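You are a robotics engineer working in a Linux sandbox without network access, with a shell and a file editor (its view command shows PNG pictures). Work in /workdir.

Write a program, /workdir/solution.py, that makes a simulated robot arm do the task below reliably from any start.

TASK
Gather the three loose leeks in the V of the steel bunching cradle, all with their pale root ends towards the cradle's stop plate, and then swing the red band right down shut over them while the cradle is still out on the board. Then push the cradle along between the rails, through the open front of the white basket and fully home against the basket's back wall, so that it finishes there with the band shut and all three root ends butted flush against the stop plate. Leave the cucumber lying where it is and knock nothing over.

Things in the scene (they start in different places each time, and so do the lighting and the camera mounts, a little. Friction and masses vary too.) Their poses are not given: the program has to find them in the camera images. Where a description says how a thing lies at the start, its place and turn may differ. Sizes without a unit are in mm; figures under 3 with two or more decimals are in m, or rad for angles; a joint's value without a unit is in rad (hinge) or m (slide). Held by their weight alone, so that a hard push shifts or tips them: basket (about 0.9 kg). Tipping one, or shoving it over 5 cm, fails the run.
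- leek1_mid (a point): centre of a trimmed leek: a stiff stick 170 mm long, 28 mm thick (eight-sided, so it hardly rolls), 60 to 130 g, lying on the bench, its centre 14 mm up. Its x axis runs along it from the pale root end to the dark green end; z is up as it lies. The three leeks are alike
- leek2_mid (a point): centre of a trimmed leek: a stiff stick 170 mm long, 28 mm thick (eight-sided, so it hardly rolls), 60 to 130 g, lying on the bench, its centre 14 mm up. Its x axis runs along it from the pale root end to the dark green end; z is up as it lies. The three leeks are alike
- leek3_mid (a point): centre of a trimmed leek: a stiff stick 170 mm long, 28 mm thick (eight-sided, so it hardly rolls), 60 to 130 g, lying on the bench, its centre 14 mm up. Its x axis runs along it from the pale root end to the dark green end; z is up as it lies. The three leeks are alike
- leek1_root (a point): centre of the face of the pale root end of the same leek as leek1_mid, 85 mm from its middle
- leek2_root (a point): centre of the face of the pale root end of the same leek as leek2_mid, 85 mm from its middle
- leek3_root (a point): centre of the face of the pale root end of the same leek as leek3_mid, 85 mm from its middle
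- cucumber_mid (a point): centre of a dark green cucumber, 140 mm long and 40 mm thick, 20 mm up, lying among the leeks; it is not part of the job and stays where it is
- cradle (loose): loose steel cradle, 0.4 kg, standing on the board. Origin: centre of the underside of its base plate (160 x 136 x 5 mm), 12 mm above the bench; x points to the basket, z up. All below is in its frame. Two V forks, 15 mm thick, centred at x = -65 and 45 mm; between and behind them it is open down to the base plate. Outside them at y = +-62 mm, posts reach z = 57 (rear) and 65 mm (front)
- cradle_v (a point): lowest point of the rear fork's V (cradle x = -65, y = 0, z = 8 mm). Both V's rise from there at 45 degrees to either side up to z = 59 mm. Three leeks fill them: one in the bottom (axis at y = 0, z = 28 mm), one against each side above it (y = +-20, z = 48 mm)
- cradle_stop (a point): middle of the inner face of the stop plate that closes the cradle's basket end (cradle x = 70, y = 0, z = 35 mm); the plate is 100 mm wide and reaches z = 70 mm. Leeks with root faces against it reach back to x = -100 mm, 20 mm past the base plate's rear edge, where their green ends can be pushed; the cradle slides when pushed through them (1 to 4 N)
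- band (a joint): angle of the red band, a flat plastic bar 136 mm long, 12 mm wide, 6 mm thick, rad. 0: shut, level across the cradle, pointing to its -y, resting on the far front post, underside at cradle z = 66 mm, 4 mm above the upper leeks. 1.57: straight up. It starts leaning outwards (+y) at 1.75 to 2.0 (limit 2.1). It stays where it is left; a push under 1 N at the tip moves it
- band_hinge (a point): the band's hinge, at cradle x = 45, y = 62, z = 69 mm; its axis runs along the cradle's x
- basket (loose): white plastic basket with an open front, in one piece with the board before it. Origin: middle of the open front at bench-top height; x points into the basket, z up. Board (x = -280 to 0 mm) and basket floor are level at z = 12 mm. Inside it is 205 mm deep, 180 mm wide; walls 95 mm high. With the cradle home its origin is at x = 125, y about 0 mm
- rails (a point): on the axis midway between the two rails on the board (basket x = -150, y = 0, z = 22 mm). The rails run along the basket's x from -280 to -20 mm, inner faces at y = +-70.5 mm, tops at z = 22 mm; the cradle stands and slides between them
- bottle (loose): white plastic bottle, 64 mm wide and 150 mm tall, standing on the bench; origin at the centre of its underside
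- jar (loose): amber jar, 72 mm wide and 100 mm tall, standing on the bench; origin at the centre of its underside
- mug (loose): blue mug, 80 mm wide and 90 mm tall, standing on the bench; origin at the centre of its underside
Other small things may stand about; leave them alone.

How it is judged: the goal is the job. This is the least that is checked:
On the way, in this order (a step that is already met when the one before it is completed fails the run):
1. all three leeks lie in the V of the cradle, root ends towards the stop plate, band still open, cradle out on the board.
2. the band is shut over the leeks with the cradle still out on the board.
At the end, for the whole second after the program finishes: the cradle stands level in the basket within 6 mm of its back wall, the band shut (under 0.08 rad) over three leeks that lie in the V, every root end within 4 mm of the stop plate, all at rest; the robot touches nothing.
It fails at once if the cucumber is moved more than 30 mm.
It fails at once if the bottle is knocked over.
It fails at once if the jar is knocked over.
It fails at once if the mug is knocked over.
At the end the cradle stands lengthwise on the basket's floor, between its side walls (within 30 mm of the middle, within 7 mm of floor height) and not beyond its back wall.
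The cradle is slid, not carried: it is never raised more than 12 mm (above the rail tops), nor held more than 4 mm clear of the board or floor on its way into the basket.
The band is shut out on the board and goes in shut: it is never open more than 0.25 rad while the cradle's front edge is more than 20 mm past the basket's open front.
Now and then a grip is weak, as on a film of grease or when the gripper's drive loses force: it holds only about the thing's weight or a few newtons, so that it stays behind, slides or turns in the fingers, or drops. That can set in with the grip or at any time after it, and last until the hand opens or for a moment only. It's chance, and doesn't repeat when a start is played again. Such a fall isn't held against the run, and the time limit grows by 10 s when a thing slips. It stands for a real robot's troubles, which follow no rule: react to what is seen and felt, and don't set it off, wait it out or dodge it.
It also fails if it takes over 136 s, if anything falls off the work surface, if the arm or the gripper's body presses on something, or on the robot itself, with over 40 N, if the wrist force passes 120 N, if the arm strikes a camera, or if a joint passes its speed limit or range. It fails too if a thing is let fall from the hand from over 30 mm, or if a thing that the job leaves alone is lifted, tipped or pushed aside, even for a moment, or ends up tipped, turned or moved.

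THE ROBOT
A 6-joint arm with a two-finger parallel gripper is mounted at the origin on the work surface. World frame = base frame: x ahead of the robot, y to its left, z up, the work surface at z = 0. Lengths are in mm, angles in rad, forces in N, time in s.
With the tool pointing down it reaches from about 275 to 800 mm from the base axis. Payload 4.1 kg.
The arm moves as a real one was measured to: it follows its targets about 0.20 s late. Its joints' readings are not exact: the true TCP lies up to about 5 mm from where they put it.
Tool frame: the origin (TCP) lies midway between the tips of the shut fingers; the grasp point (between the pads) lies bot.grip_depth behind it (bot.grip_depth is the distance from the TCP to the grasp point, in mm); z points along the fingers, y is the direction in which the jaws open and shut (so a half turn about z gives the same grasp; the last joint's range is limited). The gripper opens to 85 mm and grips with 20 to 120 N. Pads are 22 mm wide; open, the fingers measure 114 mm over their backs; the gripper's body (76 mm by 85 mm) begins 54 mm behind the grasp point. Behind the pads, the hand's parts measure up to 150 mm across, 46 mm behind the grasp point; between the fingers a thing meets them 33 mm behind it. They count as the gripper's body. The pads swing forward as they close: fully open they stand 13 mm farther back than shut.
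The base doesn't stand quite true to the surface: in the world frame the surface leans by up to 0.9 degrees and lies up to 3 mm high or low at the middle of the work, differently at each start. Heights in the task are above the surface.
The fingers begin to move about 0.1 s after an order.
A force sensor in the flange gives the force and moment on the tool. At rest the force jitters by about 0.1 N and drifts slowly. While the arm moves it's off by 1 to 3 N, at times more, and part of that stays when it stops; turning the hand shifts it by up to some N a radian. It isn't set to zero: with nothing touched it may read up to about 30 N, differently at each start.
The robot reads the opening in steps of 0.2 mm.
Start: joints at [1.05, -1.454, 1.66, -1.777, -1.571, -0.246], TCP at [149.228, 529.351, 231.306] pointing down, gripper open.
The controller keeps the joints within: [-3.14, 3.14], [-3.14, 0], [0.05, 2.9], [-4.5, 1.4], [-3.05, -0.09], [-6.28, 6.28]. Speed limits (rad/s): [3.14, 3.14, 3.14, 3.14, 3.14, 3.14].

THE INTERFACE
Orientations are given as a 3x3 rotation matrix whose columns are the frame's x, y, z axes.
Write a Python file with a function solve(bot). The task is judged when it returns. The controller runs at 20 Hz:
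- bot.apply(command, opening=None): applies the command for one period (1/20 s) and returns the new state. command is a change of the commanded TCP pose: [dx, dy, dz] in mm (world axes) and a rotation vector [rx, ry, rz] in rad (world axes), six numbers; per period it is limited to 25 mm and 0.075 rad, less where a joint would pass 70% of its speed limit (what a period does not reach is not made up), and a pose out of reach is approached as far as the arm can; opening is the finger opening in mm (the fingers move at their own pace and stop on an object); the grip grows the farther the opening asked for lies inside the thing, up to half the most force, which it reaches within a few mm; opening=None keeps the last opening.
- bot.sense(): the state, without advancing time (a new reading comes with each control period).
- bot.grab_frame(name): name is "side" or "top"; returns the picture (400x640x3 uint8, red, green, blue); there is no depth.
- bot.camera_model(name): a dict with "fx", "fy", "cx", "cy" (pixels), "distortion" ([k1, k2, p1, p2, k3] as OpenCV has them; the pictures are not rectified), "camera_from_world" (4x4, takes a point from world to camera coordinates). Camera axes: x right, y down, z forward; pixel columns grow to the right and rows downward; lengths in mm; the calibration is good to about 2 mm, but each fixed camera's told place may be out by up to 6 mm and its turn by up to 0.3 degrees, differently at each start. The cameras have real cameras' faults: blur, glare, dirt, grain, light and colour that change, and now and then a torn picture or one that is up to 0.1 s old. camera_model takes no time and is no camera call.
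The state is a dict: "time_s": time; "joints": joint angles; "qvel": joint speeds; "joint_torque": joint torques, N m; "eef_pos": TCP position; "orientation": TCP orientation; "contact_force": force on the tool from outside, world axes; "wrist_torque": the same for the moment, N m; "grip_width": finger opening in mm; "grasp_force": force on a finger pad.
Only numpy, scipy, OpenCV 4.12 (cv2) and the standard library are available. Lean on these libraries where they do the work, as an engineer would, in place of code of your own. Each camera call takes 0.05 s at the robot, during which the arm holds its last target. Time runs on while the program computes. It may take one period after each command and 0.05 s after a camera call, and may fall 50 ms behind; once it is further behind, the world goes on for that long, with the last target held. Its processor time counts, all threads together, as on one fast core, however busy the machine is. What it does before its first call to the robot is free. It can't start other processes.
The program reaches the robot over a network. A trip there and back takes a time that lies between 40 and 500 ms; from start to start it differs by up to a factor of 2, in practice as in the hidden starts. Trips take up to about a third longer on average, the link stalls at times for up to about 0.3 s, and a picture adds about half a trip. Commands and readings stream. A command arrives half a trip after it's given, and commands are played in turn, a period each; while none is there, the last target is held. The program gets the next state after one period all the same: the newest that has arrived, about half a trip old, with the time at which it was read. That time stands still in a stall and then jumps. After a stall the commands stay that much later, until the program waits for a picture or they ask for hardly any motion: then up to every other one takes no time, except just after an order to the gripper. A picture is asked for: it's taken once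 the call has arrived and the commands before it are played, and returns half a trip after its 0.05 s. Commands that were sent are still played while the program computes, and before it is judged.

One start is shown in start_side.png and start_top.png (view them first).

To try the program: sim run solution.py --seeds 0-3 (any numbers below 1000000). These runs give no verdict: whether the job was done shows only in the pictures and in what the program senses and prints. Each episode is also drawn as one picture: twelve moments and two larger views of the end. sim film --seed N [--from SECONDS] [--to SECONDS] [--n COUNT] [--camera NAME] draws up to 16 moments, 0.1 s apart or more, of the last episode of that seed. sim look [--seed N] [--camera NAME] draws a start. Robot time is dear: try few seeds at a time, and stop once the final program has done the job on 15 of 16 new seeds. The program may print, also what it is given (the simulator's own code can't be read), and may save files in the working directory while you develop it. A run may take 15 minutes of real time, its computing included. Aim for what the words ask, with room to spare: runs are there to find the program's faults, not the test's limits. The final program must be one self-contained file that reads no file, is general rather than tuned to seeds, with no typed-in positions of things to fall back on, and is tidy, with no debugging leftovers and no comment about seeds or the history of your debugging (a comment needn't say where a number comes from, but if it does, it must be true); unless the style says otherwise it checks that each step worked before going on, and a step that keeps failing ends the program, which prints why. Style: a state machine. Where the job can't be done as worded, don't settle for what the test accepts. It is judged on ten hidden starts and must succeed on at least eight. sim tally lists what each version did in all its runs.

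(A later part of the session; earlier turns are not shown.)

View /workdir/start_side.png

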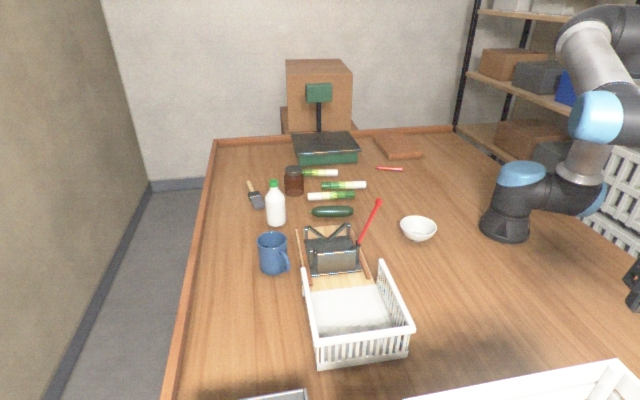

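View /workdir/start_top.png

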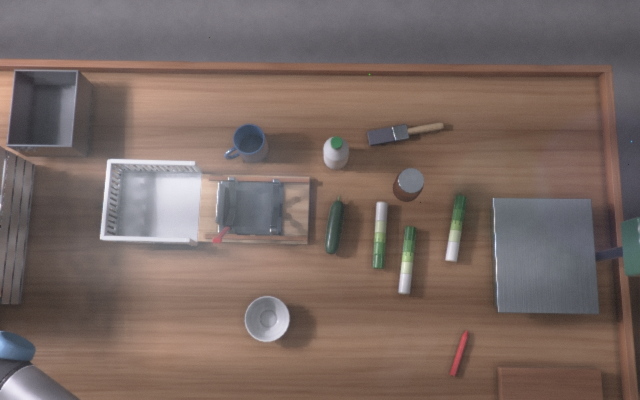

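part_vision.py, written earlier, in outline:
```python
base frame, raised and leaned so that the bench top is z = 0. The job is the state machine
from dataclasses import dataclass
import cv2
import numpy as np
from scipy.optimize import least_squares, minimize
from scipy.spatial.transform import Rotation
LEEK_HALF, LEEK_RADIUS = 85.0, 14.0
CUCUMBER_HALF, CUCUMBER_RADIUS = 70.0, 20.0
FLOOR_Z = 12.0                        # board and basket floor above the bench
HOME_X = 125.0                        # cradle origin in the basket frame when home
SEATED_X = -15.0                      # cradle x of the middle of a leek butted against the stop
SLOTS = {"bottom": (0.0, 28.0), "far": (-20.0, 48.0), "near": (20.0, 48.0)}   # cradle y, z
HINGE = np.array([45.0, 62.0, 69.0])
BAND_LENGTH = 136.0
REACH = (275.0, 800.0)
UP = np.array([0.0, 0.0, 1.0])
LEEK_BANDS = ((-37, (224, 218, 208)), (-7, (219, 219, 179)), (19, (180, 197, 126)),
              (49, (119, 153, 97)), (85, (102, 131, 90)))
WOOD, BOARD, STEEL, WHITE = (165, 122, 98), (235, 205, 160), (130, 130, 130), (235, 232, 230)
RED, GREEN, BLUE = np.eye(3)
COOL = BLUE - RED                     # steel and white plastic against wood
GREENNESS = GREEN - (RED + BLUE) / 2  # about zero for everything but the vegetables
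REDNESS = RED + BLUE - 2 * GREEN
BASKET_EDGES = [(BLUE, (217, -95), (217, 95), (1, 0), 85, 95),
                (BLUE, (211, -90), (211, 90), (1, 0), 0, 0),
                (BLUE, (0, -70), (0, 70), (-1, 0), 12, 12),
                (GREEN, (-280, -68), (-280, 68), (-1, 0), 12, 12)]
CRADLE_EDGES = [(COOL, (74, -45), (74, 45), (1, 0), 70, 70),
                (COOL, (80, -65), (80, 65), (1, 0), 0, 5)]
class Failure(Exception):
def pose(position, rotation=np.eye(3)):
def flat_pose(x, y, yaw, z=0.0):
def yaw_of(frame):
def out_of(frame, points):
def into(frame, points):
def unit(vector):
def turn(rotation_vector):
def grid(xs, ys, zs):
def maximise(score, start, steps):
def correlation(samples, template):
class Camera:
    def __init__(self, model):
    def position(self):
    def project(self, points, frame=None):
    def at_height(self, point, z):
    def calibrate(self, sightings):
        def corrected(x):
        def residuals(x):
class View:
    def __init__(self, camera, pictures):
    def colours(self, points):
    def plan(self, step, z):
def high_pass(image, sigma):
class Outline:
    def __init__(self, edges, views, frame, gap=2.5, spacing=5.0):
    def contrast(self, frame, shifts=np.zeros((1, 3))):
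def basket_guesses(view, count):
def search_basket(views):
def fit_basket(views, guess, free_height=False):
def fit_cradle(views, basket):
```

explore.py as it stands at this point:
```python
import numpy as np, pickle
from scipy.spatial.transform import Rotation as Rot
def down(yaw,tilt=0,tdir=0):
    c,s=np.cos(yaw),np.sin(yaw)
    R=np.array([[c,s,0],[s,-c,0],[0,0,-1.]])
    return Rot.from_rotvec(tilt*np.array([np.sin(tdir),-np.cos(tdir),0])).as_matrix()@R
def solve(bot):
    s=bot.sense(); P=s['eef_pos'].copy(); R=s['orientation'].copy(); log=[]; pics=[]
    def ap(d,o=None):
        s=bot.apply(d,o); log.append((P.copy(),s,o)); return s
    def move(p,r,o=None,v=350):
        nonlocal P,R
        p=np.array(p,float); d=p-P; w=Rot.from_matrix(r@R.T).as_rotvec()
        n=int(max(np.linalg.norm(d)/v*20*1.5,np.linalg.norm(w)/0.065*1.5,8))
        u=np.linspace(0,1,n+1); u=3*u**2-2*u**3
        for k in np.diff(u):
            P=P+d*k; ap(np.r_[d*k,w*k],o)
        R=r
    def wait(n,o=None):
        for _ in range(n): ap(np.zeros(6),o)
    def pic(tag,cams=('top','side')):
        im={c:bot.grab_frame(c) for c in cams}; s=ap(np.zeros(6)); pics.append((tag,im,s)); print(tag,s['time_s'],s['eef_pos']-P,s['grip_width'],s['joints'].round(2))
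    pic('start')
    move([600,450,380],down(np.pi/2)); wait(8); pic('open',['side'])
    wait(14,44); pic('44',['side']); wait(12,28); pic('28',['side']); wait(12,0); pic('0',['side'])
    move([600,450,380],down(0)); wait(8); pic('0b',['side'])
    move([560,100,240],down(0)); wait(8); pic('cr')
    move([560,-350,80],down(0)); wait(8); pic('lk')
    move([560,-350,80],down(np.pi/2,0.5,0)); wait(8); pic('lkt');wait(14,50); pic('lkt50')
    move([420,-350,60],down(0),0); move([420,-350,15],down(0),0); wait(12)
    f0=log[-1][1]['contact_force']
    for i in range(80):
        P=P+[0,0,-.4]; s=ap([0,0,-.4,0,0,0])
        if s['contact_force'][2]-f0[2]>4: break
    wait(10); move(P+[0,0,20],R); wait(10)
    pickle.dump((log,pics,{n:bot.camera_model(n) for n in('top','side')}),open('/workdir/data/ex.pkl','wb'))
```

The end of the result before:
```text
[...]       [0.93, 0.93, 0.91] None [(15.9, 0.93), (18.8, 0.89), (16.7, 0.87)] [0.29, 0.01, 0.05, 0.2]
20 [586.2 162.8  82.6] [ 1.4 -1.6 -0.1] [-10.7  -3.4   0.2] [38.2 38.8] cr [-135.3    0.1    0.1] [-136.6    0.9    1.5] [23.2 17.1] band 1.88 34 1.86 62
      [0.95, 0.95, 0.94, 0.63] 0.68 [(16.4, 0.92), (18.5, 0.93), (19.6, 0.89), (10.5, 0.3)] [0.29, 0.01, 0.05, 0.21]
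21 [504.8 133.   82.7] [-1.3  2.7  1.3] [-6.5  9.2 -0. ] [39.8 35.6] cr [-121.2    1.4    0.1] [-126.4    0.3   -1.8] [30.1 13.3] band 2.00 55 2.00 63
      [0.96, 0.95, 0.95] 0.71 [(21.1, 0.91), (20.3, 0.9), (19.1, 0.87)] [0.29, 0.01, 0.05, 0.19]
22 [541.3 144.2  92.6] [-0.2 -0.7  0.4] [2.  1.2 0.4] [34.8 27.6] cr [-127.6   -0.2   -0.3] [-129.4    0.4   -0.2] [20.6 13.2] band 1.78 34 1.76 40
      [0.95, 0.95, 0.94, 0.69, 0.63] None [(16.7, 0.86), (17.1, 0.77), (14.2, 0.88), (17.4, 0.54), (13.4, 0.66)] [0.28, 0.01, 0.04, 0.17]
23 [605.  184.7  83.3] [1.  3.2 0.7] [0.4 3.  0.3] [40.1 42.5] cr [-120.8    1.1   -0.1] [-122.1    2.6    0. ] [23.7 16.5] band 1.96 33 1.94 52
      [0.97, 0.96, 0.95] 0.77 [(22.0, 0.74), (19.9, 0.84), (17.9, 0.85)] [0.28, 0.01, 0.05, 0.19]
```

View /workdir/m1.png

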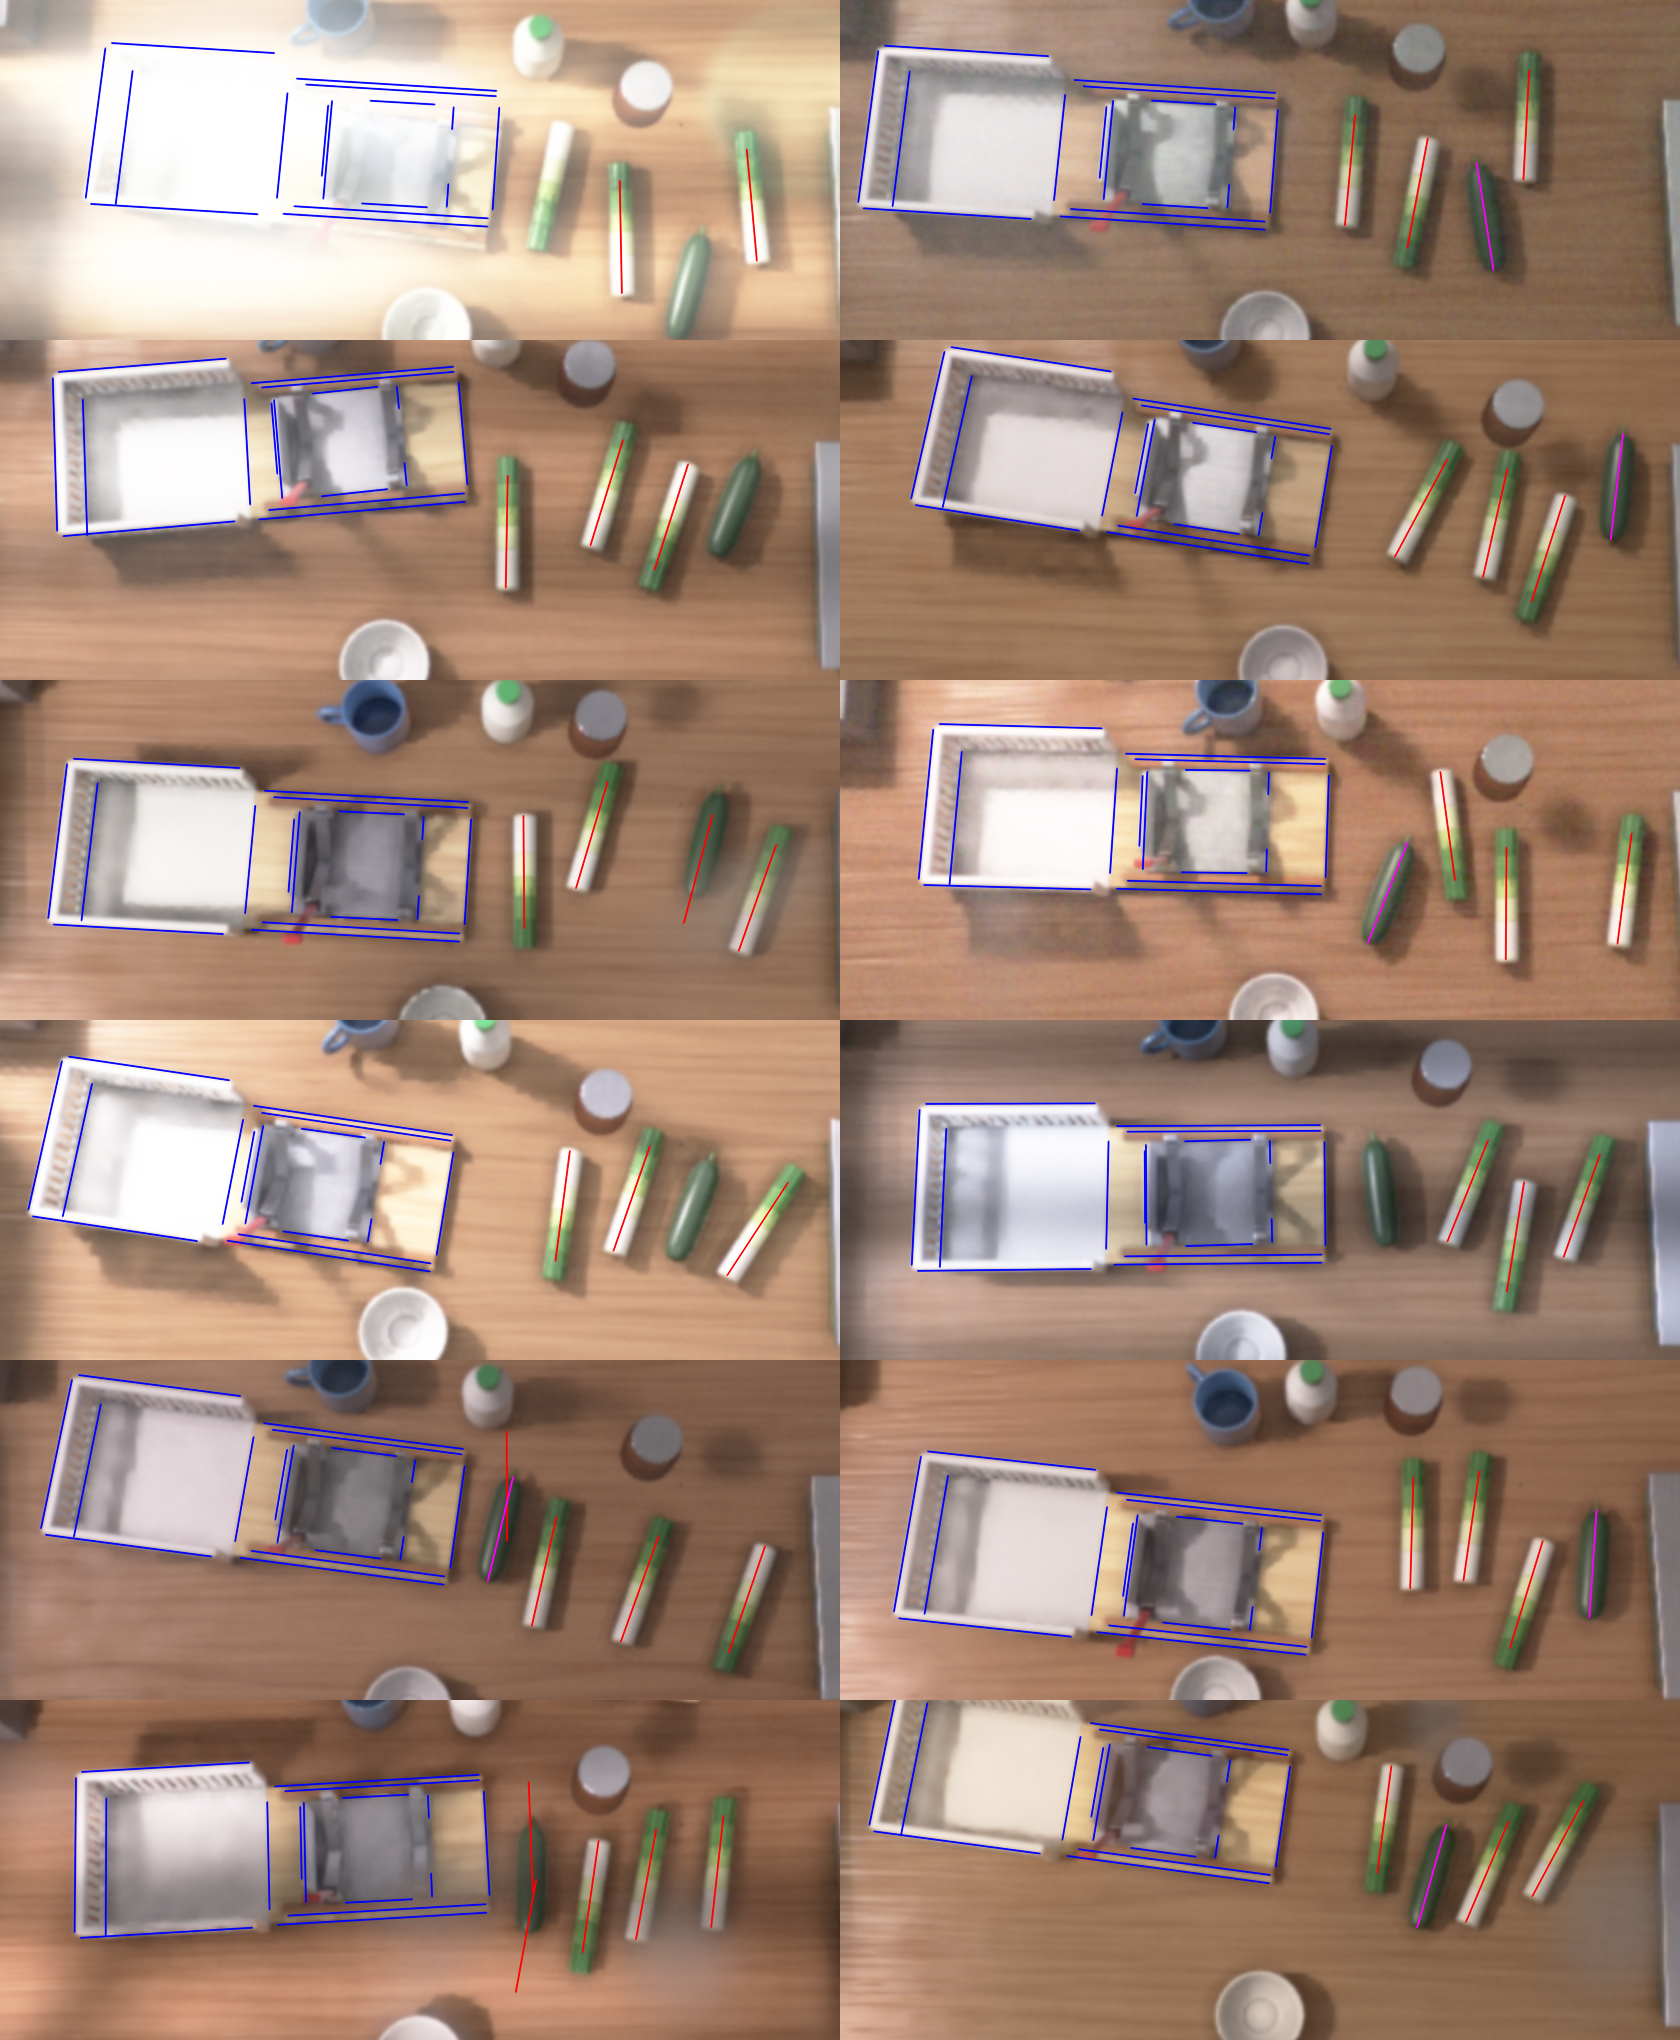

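```bash
cd /workdir; cat > part_arm.py <<'E'


# ------------------------------------------------------------------ the arm

PERIOD = 0.05
TRAVEL_SPEED, TURN_SPEED = 380.0, 1.2
WIDE_OPEN = 85.0


def aim(position, yaw, tilt=(0.0, 0.0)):
    """A tool goal: TCP position, heading of the tool's x axis, and lean about bench x and y."""
    return np.array([*position, yaw, *tilt], float)


def tool_pose(goal):
    down = flat_pose(0, 0, goal[3])[:3, :3] * (1, -1, -1)
    return pose(goal[:3], turn((goal[4], goal[5], 0)) @ down)


def nearest_angle(angle, reference, period):
    return reference + (angle - reference + period / 2) % period - period / 2


class Arm:
    """Streams smooth tool motions given in the bench frame."""

    def __init__(self, bot):
        self.bot = bot
        self.state = bot.sense()
        self.bench = np.eye(4)
        self.sent = pose(self.state["eef_pos"], self.state["orientation"])
        self.goal = aim(self.sent[:3, 3], yaw_of(self.sent))

    @property
    def tool(self):
        return np.linalg.inv(self.bench) @ pose(self.state["eef_pos"], self.state["orientation"])

    @property
    def width(self):
        return self.state["grip_width"]

    @property
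    def force(self):
        return self.state["contact_force"]

    def step(self, goal=None, opening=None):
        if goal is not None:
            self.goal = np.array(goal)
        target = self.bench @ tool_pose(self.goal)
        twist = Rotation.from_matrix(target[:3, :3] @ self.sent[:3, :3].T).as_rotvec()
        self.state = self.bot.apply(np.concatenate([target[:3, 3] - self.sent[:3, 3], twist]), opening)
        self.sent = target

    def move(self, *goals, speed=TRAVEL_SPEED, opening=None, stop=None):
        """Pass through the goals with rounded corners. False if stop() broke the move off."""
        path = [self.goal]
        for goal in goals:
            change = goal - path[-1]
            seconds = max(np.linalg.norm(change[:3]) / speed, np.linalg.norm(change[3:]) / TURN_SPEED)
            path += list(np.linspace(path[-1], goal, int(seconds / PERIOD) + 2)[1:])
        ramp = 7 if speed > 100 else 3
        path = np.pad(path, ((ramp - 2, ramp - 1), (0, 0)), mode="edge")
        for goal in np.lib.stride_tricks.sliding_window_view(path, ramp, axis=0).mean(-1):
            self.step(goal, opening)
            if stop and stop():
                return False
        return True

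    def wait(self, done, seconds, opening=None):
        """Hold the goal until done() is true. False if that takes longer than the seconds."""
        for _ in range(int(seconds / PERIOD)):
            if done():
                return True
            self.step(opening=opening)
        return done()

    def settle(self, within=0.7, stop=None):
        """Wait for the arm to arrive. False if stop() came first."""
        def arrived():
            miss = np.linalg.inv(self.tool) @ tool_pose(self.goal)
            angle = Rotation.from_matrix(miss[:3, :3]).magnitude()
            return np.linalg.norm(miss[:3, 3]) < within and angle < within / 100

        for _ in range(3):
            if self.wait(lambda: arrived() or (stop and stop()), 2.0):
                return arrived() and not (stop and stop())
            # The controller drops what it cannot do in a period: command the rest again.
            goal, self.sent = self.goal, self.bench @ self.tool
            self.goal = aim(self.tool[:3, 3], goal[3], goal[4:])
            self.move(goal, speed=100)
        raise Failure("the arm does not reach its goal")

    def shifted(self, offset):
        return self.goal + aim(offset, 0)

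    def resting_force(self):
        readings = []
        for _ in range(3):
            self.step()
            readings.append(self.force)
        return np.mean(readings, 0)

    def collision(self, limit):
        """A test for the force having changed by more than the limit from now."""
        start = self.force
        return lambda: np.linalg.norm(self.force - start) > limit
E
cat part_vision.py part_arm.py > cal.py; cat >> cal.py <<'E'

import pickle,time
def solve(bot):
    arm=Arm(bot); d={'cam':{n:bot.camera_model(n) for n in('top','side')},'hand':[]}
    for n in('top','side'): d[n]=[bot.grab_frame(n) for _ in range(2)]
    views=[View(Camera(d['cam'][n]),d[n]) for n in('top','side')]
    b=search_basket(views); L=find_leeks(views[0],green_spots(views[0]))[:3]
    def pic():
        arm.settle(); im={n:bot.grab_frame(n) for n in('top','side')}; d['hand'].append((im,arm.tool,arm.width)); print(arm.state['time_s'],arm.state['joints'].round(2))
    arm.move(aim(out_of(b,(60,0,260)),0,(0,-1.0))); pic()
    m=np.mean([l.centre for l in L],0)
    arm.move(aim((m[0],m[1],260),0,(0,-1.0)),aim((m[0],m[1],200),0,(0,-1.0))); pic()
    arm.move(aim((230,-270,260),0)); pic()
    pickle.dump(d,open(f'/workdir/data/c{int(b[0,3])}_{int(b[1,3])}.pkl','wb'))
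E
sim run cal.py --seeds 8-13; ls data/c*
cat > t2.py <<'E'
import pickle,glob
from part_vision import *
out=[]
for f in sorted(glob.glob('data/c*.pkl')):
    d=pickle.load(open(f,'rb')); row=[]
    for im,T,w in d['hand'][:2]:
        for n in('top','side'):
            c=Camera(d['cam'][n]); u=c.project(out_of(T,(0,0,-50))).astype(int)
            row.append(cv2.resize(im[n][u[1]-50:u[1]+50,u[0]-50:u[0]+50,::-1],(300,300),interpolation=cv2.INTER_CUBIC))
    row.append(cv2.resize(d['hand'][2][0]['top'][...,::-1],(480,300)))
    out.append(np.hstack(row))
cv2.imwrite('m0.png',np.vstack(out))
E
python3 t2.py
```

View /workdir/m0.png

```text
seed 8: ran (15.24 s, 0.45 s of it while the program computed)
  peaks (forces smoothed over 0.04 s; joint_speed as a share of its limit): {'wrist_N': 1.35, 'joint_speed': 0.54}
  printed:
    5.2917 [ 0.25 -1.63  2.37 -3.29 -1.78  0.13]
    9.1917 [-1.24 -1.53  2.34 -2.85 -0.65 -1.  ]
    12.5333 [-1.25 -1.96  2.02 -1.63 -1.57 -1.25]
seed 9: ran (12.92 s, 0.43 s of it while the program computed)
  peaks (forces smoothed over 0.04 s; joint_speed as a share of its limit): {'wrist_N': 1.36, 'joint_speed': 0.53}
  printed:
    4.3583 [ 0.31 -1.57  2.31 -3.28 -1.83  0.17]
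    7.9583 [-1.21 -1.37  2.17 -2.87 -0.67 -0.96]
    10.6583 [-1.25 -1.96  2.02 -1.63 -1.57 -1.25]
seed 10: ran (15.36 s, 0.46 s of it while the program computed)
  peaks (forces smoothed over 0.04 s; joint_speed as a share of its limit): {'wrist_N': 1.34, 'joint_speed': 0.55}
  printed:
    5.1667 [ 0.26 -1.43  2.16 -3.28 -1.79  0.14]
    9.35 [-1.2  -1.4   2.21 -2.89 -0.67 -0.95]
    12.5917 [-1.25 -1.96  2.02 -1.63 -1.57 -1.25]
seed 11: ran (16.53 s, 0.44 s of it while the program computed)
  peaks (forces smoothed over 0.04 s; joint_speed as a share of its limit): {'wrist_N': 1.37, 'joint_speed': 0.52}
  printed:
    5.7833 [ 0.17 -1.54  2.28 -3.3  -1.71  0.09]
    10.0083 [-1.27 -1.52  2.32 -2.8  -0.64 -1.05]
    13.5083 [-1.25 -1.96  2.02 -1.63 -1.57 -1.25]
seed 12: ran (14.92 s, 0.45 s of it while the program computed)
  peaks (forces smoothed over 0.04 s; joint_speed as a share of its limit): {'wrist_N': 1.51, 'joint_speed': 0.63}
  printed:
    4.5333 [ 0.27 -1.47  2.2  -3.28 -1.8   0.15]
    7.925 [-1.09 -1.52  2.38 -3.05 -0.73 -0.81]
    12.6333 [-1.25 -1.96  2.02 -1.63 -1.57 -1.25]
seed 13: ran (17.98 s, 0.39 s of it while the program computed)
  peaks (forces smoothed over 0.04 s; joint_speed as a share of its limit): {'wrist_N': 1.34, 'joint_speed': 0.64}
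  printed:
    5.525 [ 0.36 -1.47  2.19 -3.26 -1.87  0.2 ]
    9.7167 [-1.08 -1.45  2.31 -3.06 -0.74 -0.79]
    15.075 [-1.25 -1.96  2.02 -1.63 -1.57 -1.25]
seed 8 drawn, picture: /workdir/pics/film_31_8.png
seed 9 drawn, picture: /workdir/pics/film_31_9.png
seed 10 drawn, picture: /workdir/pics/film_31_10.png
seed 11 drawn, picture: /workdir/pics/film_31_11.png
seed 12 drawn, picture: /workdir/pics/film_31_12.png
seed 13 drawn, picture: /workdir/pics/film_31_13.png
6 run
data/c512_148.pkl
data/c522_174.pkl
data/c548_204.pkl
data/c552_132.pkl
data/c562_174.pkl
data/c582_176.pkl
```

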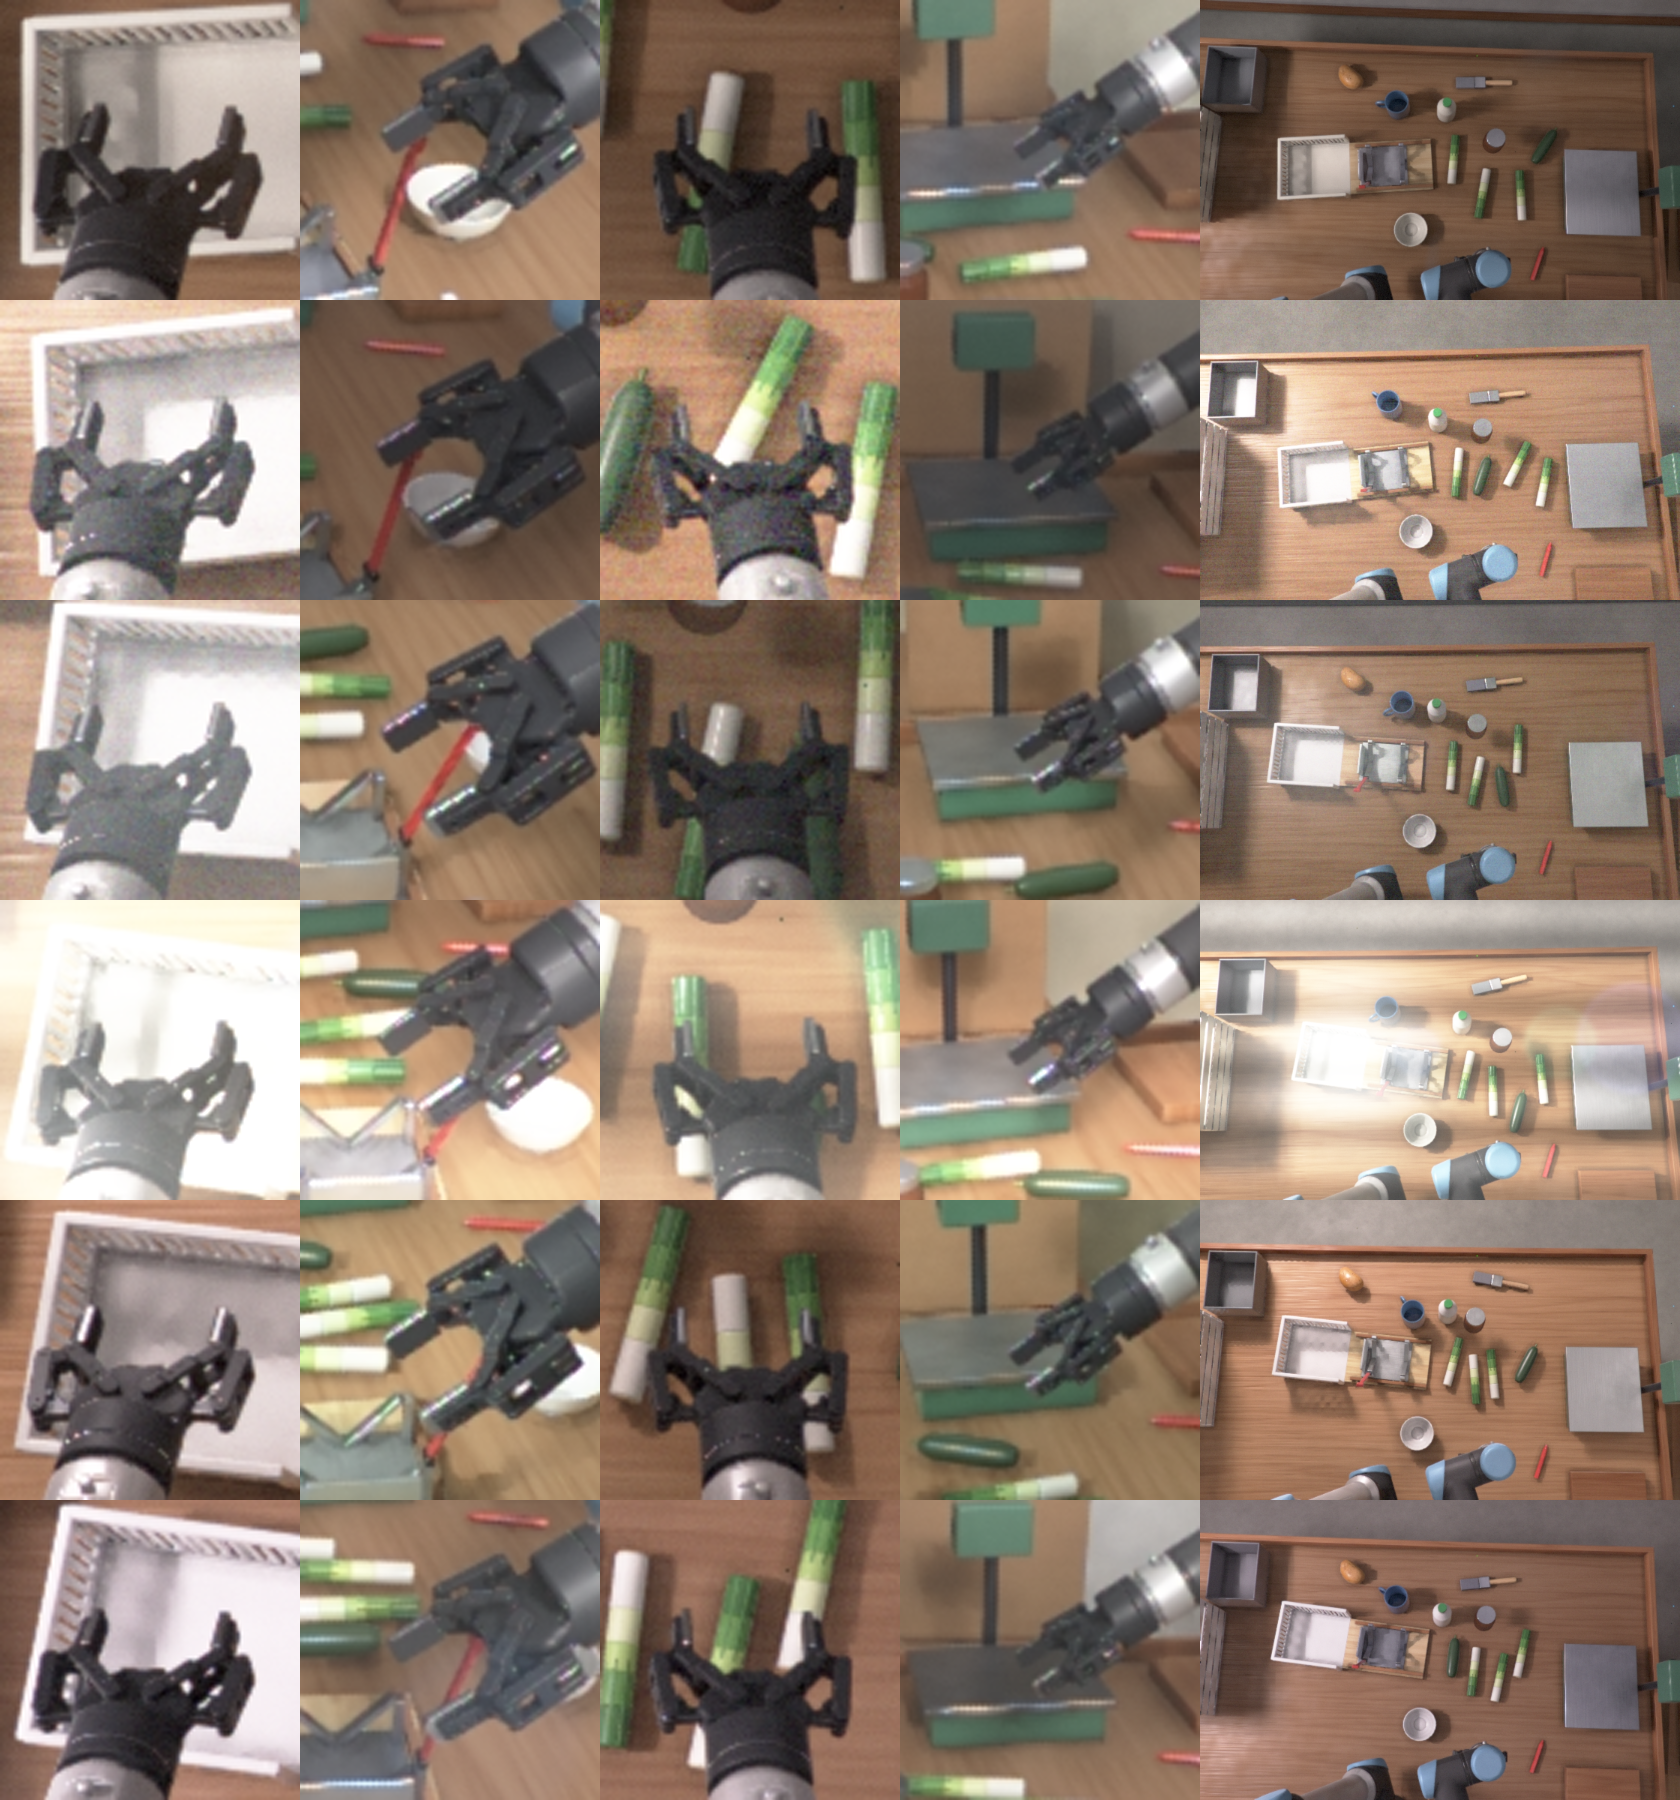

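```bash
cd /workdir; cat > part_hand.py <<'E'


# ------------------------------------------------------------------ the hand in the pictures

def open_hand_parts():
    """Convex parts of the wide open hand in the tool frame, each as a set of points."""
    def link(joints, radius, half_width):
        return np.vstack([grid((-half_width, half_width), [y + radius * c], [z + radius * s])
                          for y, z in joints for c, s in ring])

    def disc(radius, z):
        return np.column_stack([radius * ring, np.full(len(ring), z)])

    angles = np.linspace(0, 2 * np.pi, 16, endpoint=False)
    ring = np.column_stack([np.cos(angles), np.sin(angles)])
    finger = [grid((-11, 11), (42.7, 49.5), (-50.7, -13.2)),            # pad
              link([(52, -23), (52, -56)], 4.5, 7.5),                   # its backing
              link([(50.2, -57.7), (68.2, -64.2)], 5, 7.5),
              link([(13.2, -101.7), (50.2, -57.7)], 5.5, 17),           # inner link
              link([(68.2, -64.2), (62.1, -111.8)], 6, 13.5),           # outer link
              link([(30.6, -107.7), (62.1, -111.8)], 4.5, 7)]           # knuckle
    palm = np.vstack([disc(37.5, -125), link([(-31, -108), (31, -108)], 11, 17),
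                      grid((-15, 15), (-18, 18), [-88])])
    body = np.vstack([disc(37.5, -125), disc(37.5, -170)])
    return finger + [part * (1, -1, 1) for part in finger] + [palm, body]


def sight_hand(view, empty, tool):
    """Where the open hand is in the picture, given a view of the scene without it.

    Returns a point of the hand, its pixel, and the share of the picture's change around the
    fingers that the hand's outline explains.
    """
    half, reach, fine = 56, 12, 4
    point = out_of(tool, (0, 0, -65))
    expected = view.camera.project(point)
    size = 2 * (half + reach) + 1
    mask = np.zeros((size * fine, size * fine), np.uint8)
    for part in open_hand_parts():
        corners = (view.camera.project(out_of(tool, part)) - expected + size / 2) * fine - 0.5
        cv2.fillConvexPoly(mask, cv2.convexHull(np.round(corners * 16).astype(np.int32)), 255, shift=4)
    # Filling takes in the polygons' borders, which makes them about a fine pixel too wide.
    mask = cv2.resize(mask, (size, size), interpolation=cv2.INTER_AREA).astype(np.float32) / 255
    mask = cv2.GaussianBlur(mask, (0, 0), 0.9)

    window = (2 * half + 1,) * 2
    seen, behind = (cv2.getRectSubPix(v.image[..., 0].copy(), window, tuple(expected))
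                    for v in (view, empty))
    scale = view.camera.focal[0] / np.linalg.norm(point - view.camera.position)
    near = np.hypot(*np.mgrid[-half:half + 1, -half:half + 1]) < 82 * scale
    target = high_pass(seen, 2.5)[near]

    def unexplained(*layers):
        basis = np.column_stack([high_pass(layer, 2.5)[near] for layer in layers])
        weights = np.linalg.solve(basis.T @ basis, basis.T @ target)
        return np.sum((target - basis @ weights) ** 2)

    def fit(shift):
        cover = cv2.getRectSubPix(mask, window, tuple(half + reach - np.asarray(shift, float)))
        return -unexplained(cover, (1 - cover) * behind)

    span = np.arange(-8, 9, 2)
    shift, best = maximise(fit, max(grid(span, span, [0])[:, :2], key=fit), (1, 1))
    return point, expected + shift, 1 + best / unexplained(behind)
E
cat > t2.py <<'E'
import pickle,glob,time
exec(open('part_vision.py').read()+open('part_hand.py').read())
np.set_printoptions(precision=2,suppress=True,linewidth=170)
out=[]
def draw(v,e,T,h=50,S=400):
    t=time.process_time(); p,u,q=sight_hand(v,e,T); c=v.camera; sh=u-c.project(p); print(sh,round(q,2),round(time.process_time()-t,2),end=' | ')
    k=S/(2*h); u0=u.astype(int)-h
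    im=cv2.resize(v.image[u0[1]:u0[1]+2*h,u0[0]:u0[0]+2*h,::-1].astype(np.uint8),(S,S),interpolation=cv2.INTER_CUBIC)
    im=(255*(im/255)**.7).astype(np.uint8)
    m=np.zeros((S,S),np.uint8)
    for part in open_hand_parts(): cv2.fillConvexPoly(m,cv2.convexHull(np.round((c.project(out_of(T,part))+sh-u0+.5)*k-.5).astype(np.int32)),255)
    cv2.drawContours(im,cv2.findContours(m,cv2.RETR_LIST,cv2.CHAIN_APPROX_NONE)[0],-1,(0,0,255),1)
    return im
for f in sorted(glob.glob('data/c*.pkl')):
    d=pickle.load(open(f,'rb')); row=[]
    for im,T,w in d['hand'][:2]:
        for n in('top','side'):
            c=Camera(d['cam'][n]); row.append(draw(View(c,[im[n]]),View(c,d[n]),T))
    print()
    out.append(np.hstack(row))
cv2.imwrite('m0.png',np.vstack([out[i] for i in(0,1,3,5)]))
log,pics,cam=pickle.load(open('data/ex.pkl','rb')); c=Camera(cam['side']); s=pics[1][2]
cv2.imwrite('m1.png',draw(View(c,[pics[1][1]['side']]),View(c,[pics[0][1]['side']]),pose(s['eef_pos'],s['orientation']),80,960))
E
python3 t2.py
```

View /workdir/m0.png

View /workdir/m1.png

```text
[ 1.18 -0.43] 0.46 0.02 | [ 0.38 -1.72] 0.34 0.02 | [ 0.28 -0.21] 0.54 0.02 | [ 1.35 -1.14] 0.34 0.02 | 
[-1.07 -3.52] 0.35 0.02 | [-1.29  3.67] 0.23 0.02 | [-2.6  -3.62] 0.42 0.02 | [-0.78  4.25] 0.35 0.02 | 
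[-1.79 -2.23] 0.32 0.02 | [ 1.25 -0.62] 0.23 0.02 | [-1.71 -1.77] 0.52 0.02 | [1.36 0.53] 0.19 0.02 | 
[-0.23  4.38] 0.29 0.02 | [-2.55 -0.77] 0.24 0.02 | [-0.28  2.26] 0.56 0.02 | [-1.18  0.53] 0.29 0.02 | 
[-1.71 -1.47] 0.23 0.02 | [-0.45  0.38] 0.38 0.02 | [-2.82 -1.19] 0.36 0.02 | [-0.37  0.53] 0.29 0.02 | 
[-0.11  0.34] 0.37 0.02 | [1.35 2.16] 0.35 0.02 | [-0.66 -0.17] 0.57 0.02 | [1.   2.48] 0.3 0.02 | 
[-0.66  4.26] 0.31 0.03 |
```

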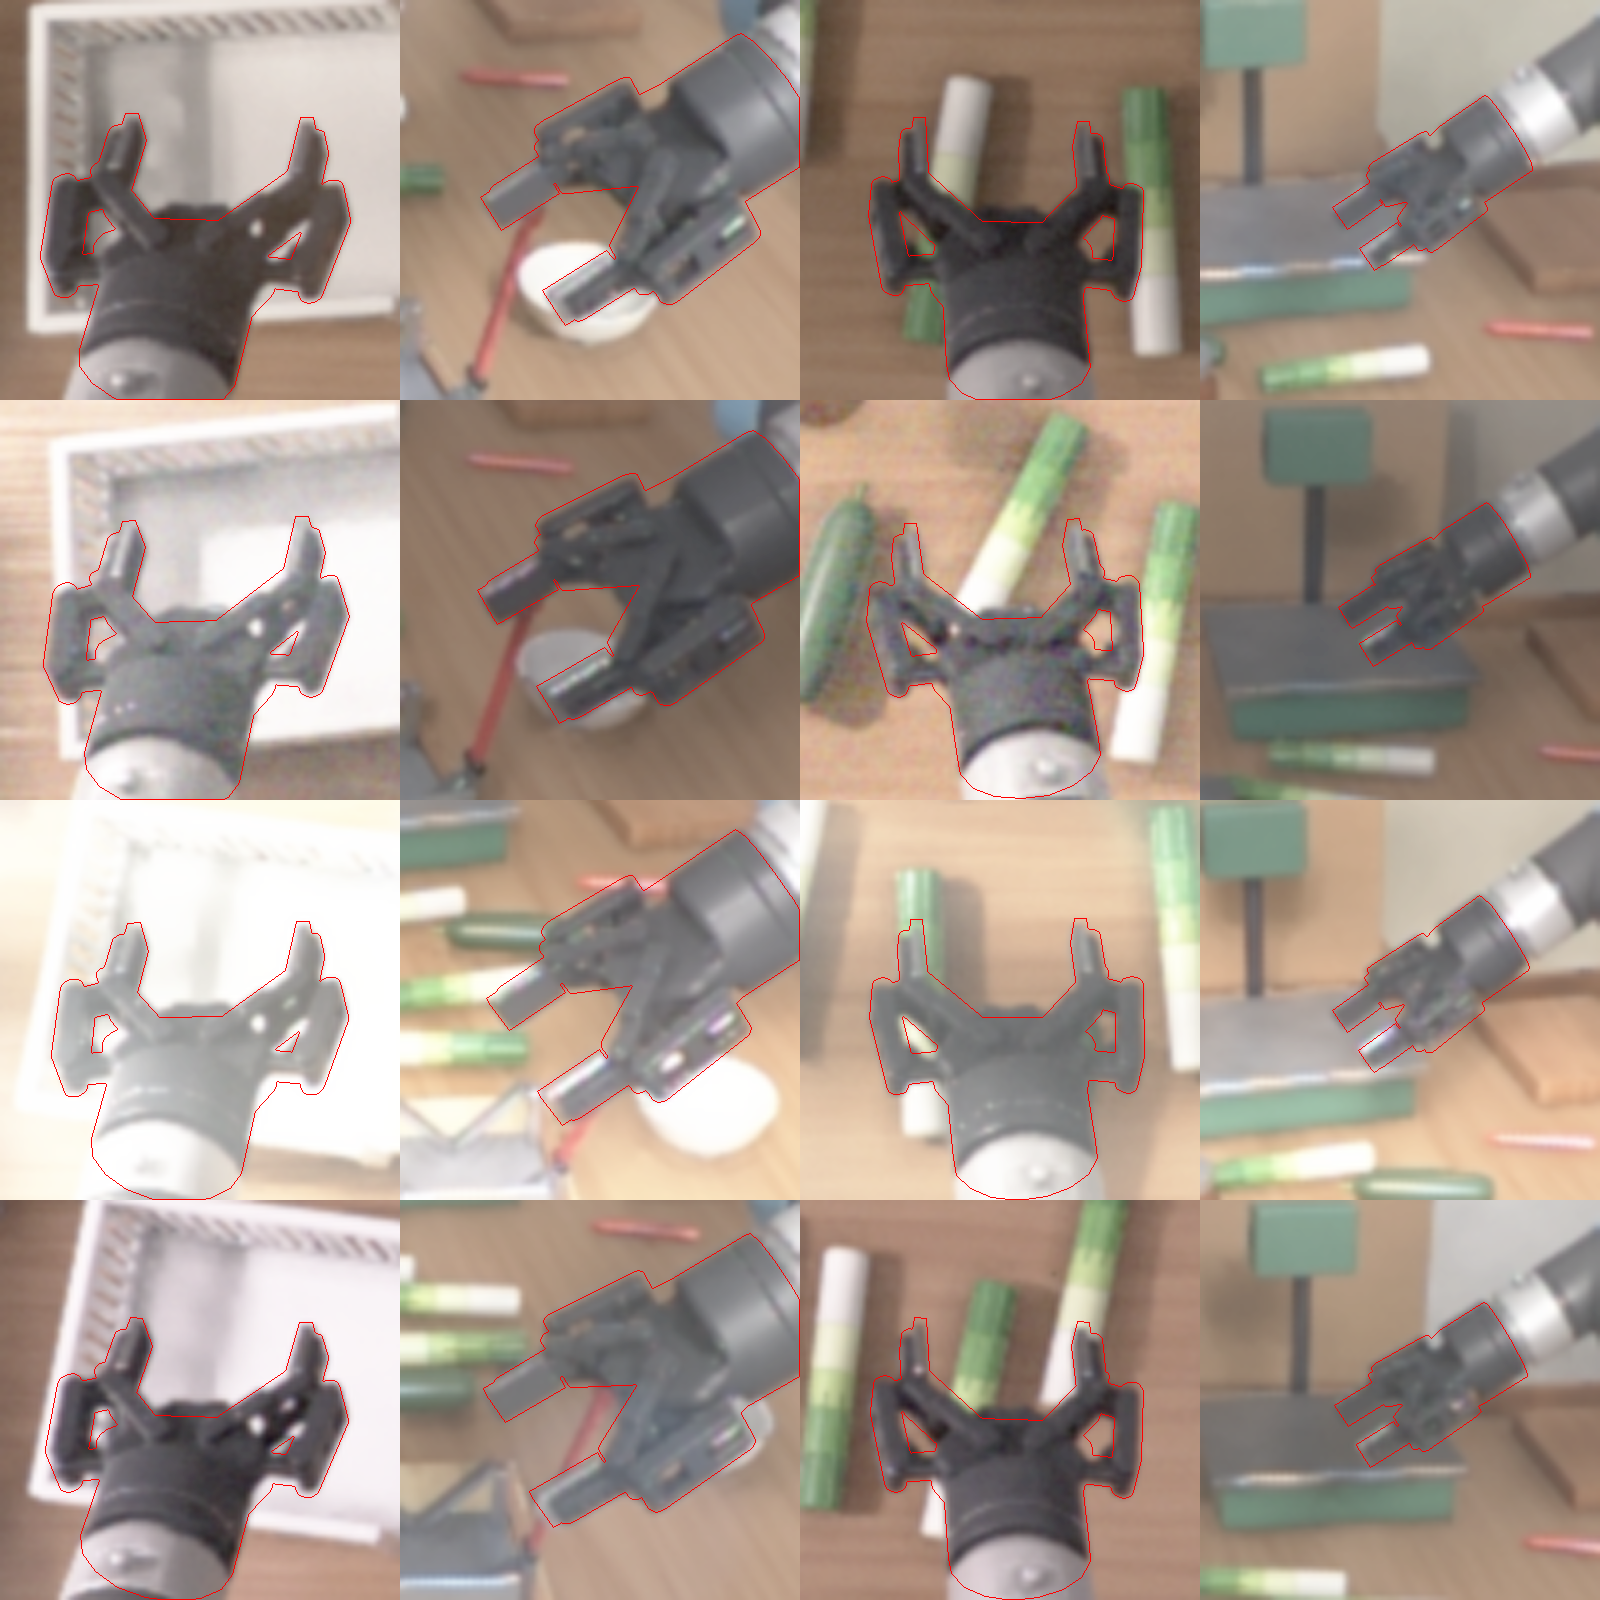

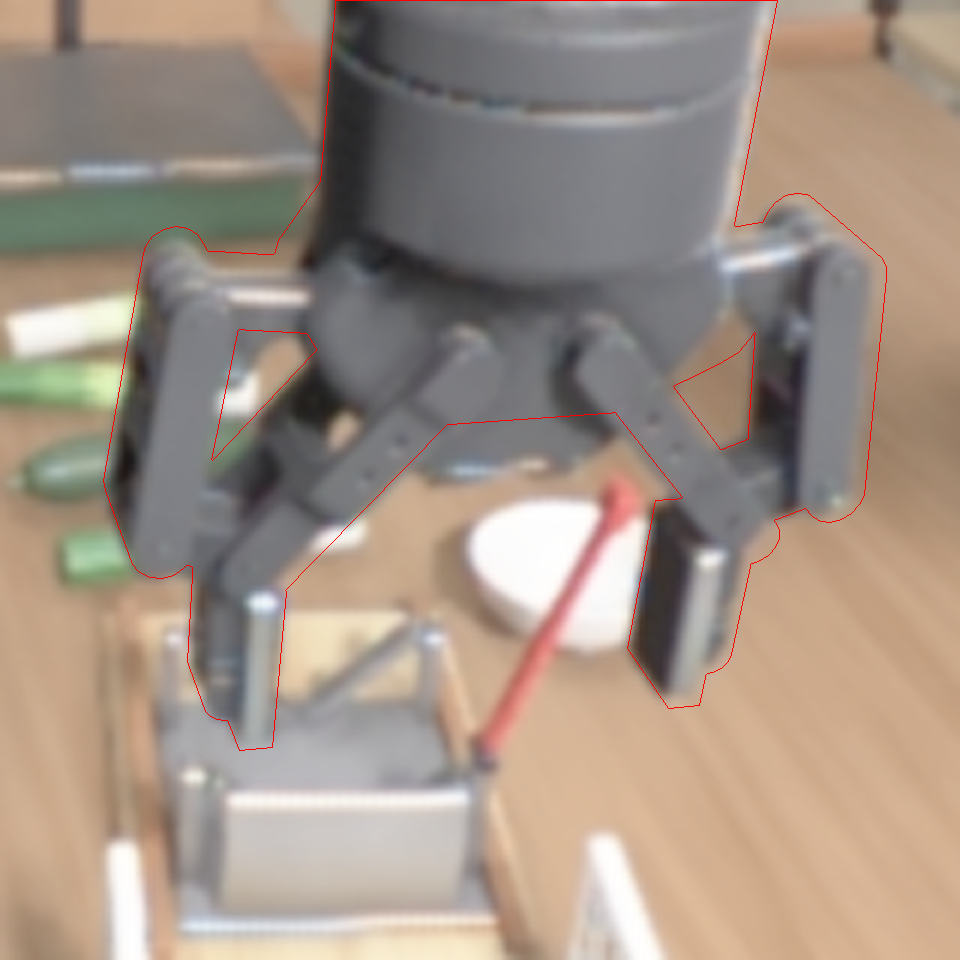

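```bash
cd /workdir; cat > t3.py <<'E'
import pickle,glob,time
from multiprocessing import Pool
exec(open('part_vision.py').read()+open('part_hand.py').read())
np.set_printoptions(precision=2,suppress=True,linewidth=170)
S=[]
for f in sorted(glob.glob('data/c*.pkl')):
    d=pickle.load(open(f,'rb'))
    for im,T,w in d['hand'][:2]:
        for n in('top','side'):
            c=Camera(d['cam'][n]); S.append((View(c,[im[n]]),View(c,d[n]),T))
log,pics,cam=pickle.load(open('data/ex.pkl','rb')); c=Camera(cam['side']); s=pics[1][2]
S.append((View(c,[pics[1][1]['side']]),View(c,[pics[0][1]['side']]),pose(s['eef_pos'],s['orientation'])))
def parts(p):
    def link(joints, radius, half_width):
        return np.vstack([grid((-half_width, half_width), [y + radius * c], [z + radius * s]) for y, z in joints for c, s in ring])
    def disc(radius, z): return np.column_stack([radius * ring, np.full(len(ring), z)])
    angles = np.linspace(0, 2 * np.pi, 16, endpoint=False); ring = np.column_stack([np.cos(angles), np.sin(angles)])
    finger = [grid((-p[0], p[0]), (p[1], 49.5), (-50.7, p[2])), link([(51, p[3]), (51, -56)], p[4], p[5]),
              link([(50.2, -57.7), (68.2, -64.2)], p[6], p[5]), link([(13.2, -101.7), (50.2, -57.7)], p[7], p[8]),
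              link([(68.2, -64.2), (p[19], -111.8)], p[9], p[10]), link([(30.6, -107.7), (p[19], -111.8)], p[11], p[12])]
    palm = np.vstack([disc(p[13], -125), link([(-31, -108), (31, -108)], p[14], p[15]), grid((-p[16], p[16]), (-p[17], p[17]), [p[18]])])
    body = np.vstack([disc(p[13], -125), disc(p[13], -170)])
    return finger + [part * (1, -1, 1) for part in finger] + [palm, body]
def one(a):
    global open_hand_parts
    P=parts(a[0]); open_hand_parts=lambda:P
    r=sight_hand(*S[a[1]]); return [*r[1],r[2]]
p=np.array([11,42.7,-13.2,-23,5,7.5,5,5,17,5,13.5,4.5,7,37,11,17,25,15,-86,62.1])
with Pool(4) as pool:
    ev=lambda p:np.array(pool.map(one,[(p,i) for i in range(len(S))]))
    r0=ev(p); best=r0[:,2].mean(); print(best)
    for step in(2,2,1,1,.5):
        for i in range(len(p)):
            for sg in(1,-1):
                ok=False
                while True:
                    q=p.copy(); q[i]+=sg*step; v=ev(q)[:,2].mean()
                    if v>best+1e-4: best,p,ok=v,q,True
                    else: break
                if ok: break
        print(best,p)
    r=ev(p); print((r-r0)[:24].reshape(6,4,3).mean(0),r[:,2])
E
OMP_NUM_THREADS=1 OPENBLAS_NUM_THREADS=1 python3 t3.py
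```

```text
0.4043218086833476
0.5059971646931535 [  5.   42.7 -13.2 -25.    5.    5.5   5.    3.   17.    5.   11.5   2.5   7.   35.    5.   13.   21.   19.  -86.   62.1]
0.5073287999053803 [  5.   42.7 -15.2 -25.    5.    5.5   5.    3.   17.    5.   11.5   2.5   7.   35.    5.   13.   21.   19.  -86.   62.1]
0.5118599419747237 [  5.   42.7 -15.2 -25.    5.    5.5   6.    3.   17.    5.   11.5   2.5   7.   35.    6.   12.   21.   19.  -85.   61.1]
0.5132639699262365 [  5.   42.7 -14.2 -24.    5.    5.5   6.    3.   17.    5.   12.5   2.5   7.   35.    6.   12.   21.   19.  -85.   61.1]
0.5184843524213406 [  4.   42.2 -14.2 -23.5   5.    5.5   6.    3.5  16.    5.   12.    2.5   7.   35.5   6.5  12.   21.   19.  -85.   61.1]
[[ 0.26 -0.23  0.16]
 [ 0.16  0.81  0.12]
 [ 0.08 -0.08  0.08]
 [-0.35  0.2   0.13]] [0.71 0.42 0.71 0.5  0.61 0.46 0.61 0.5  0.61 0.34 0.61 0.42 0.6  0.46 0.7  0.43 0.36 0.48 0.52 0.49 0.66 0.44 0.75 0.32 0.24]
```

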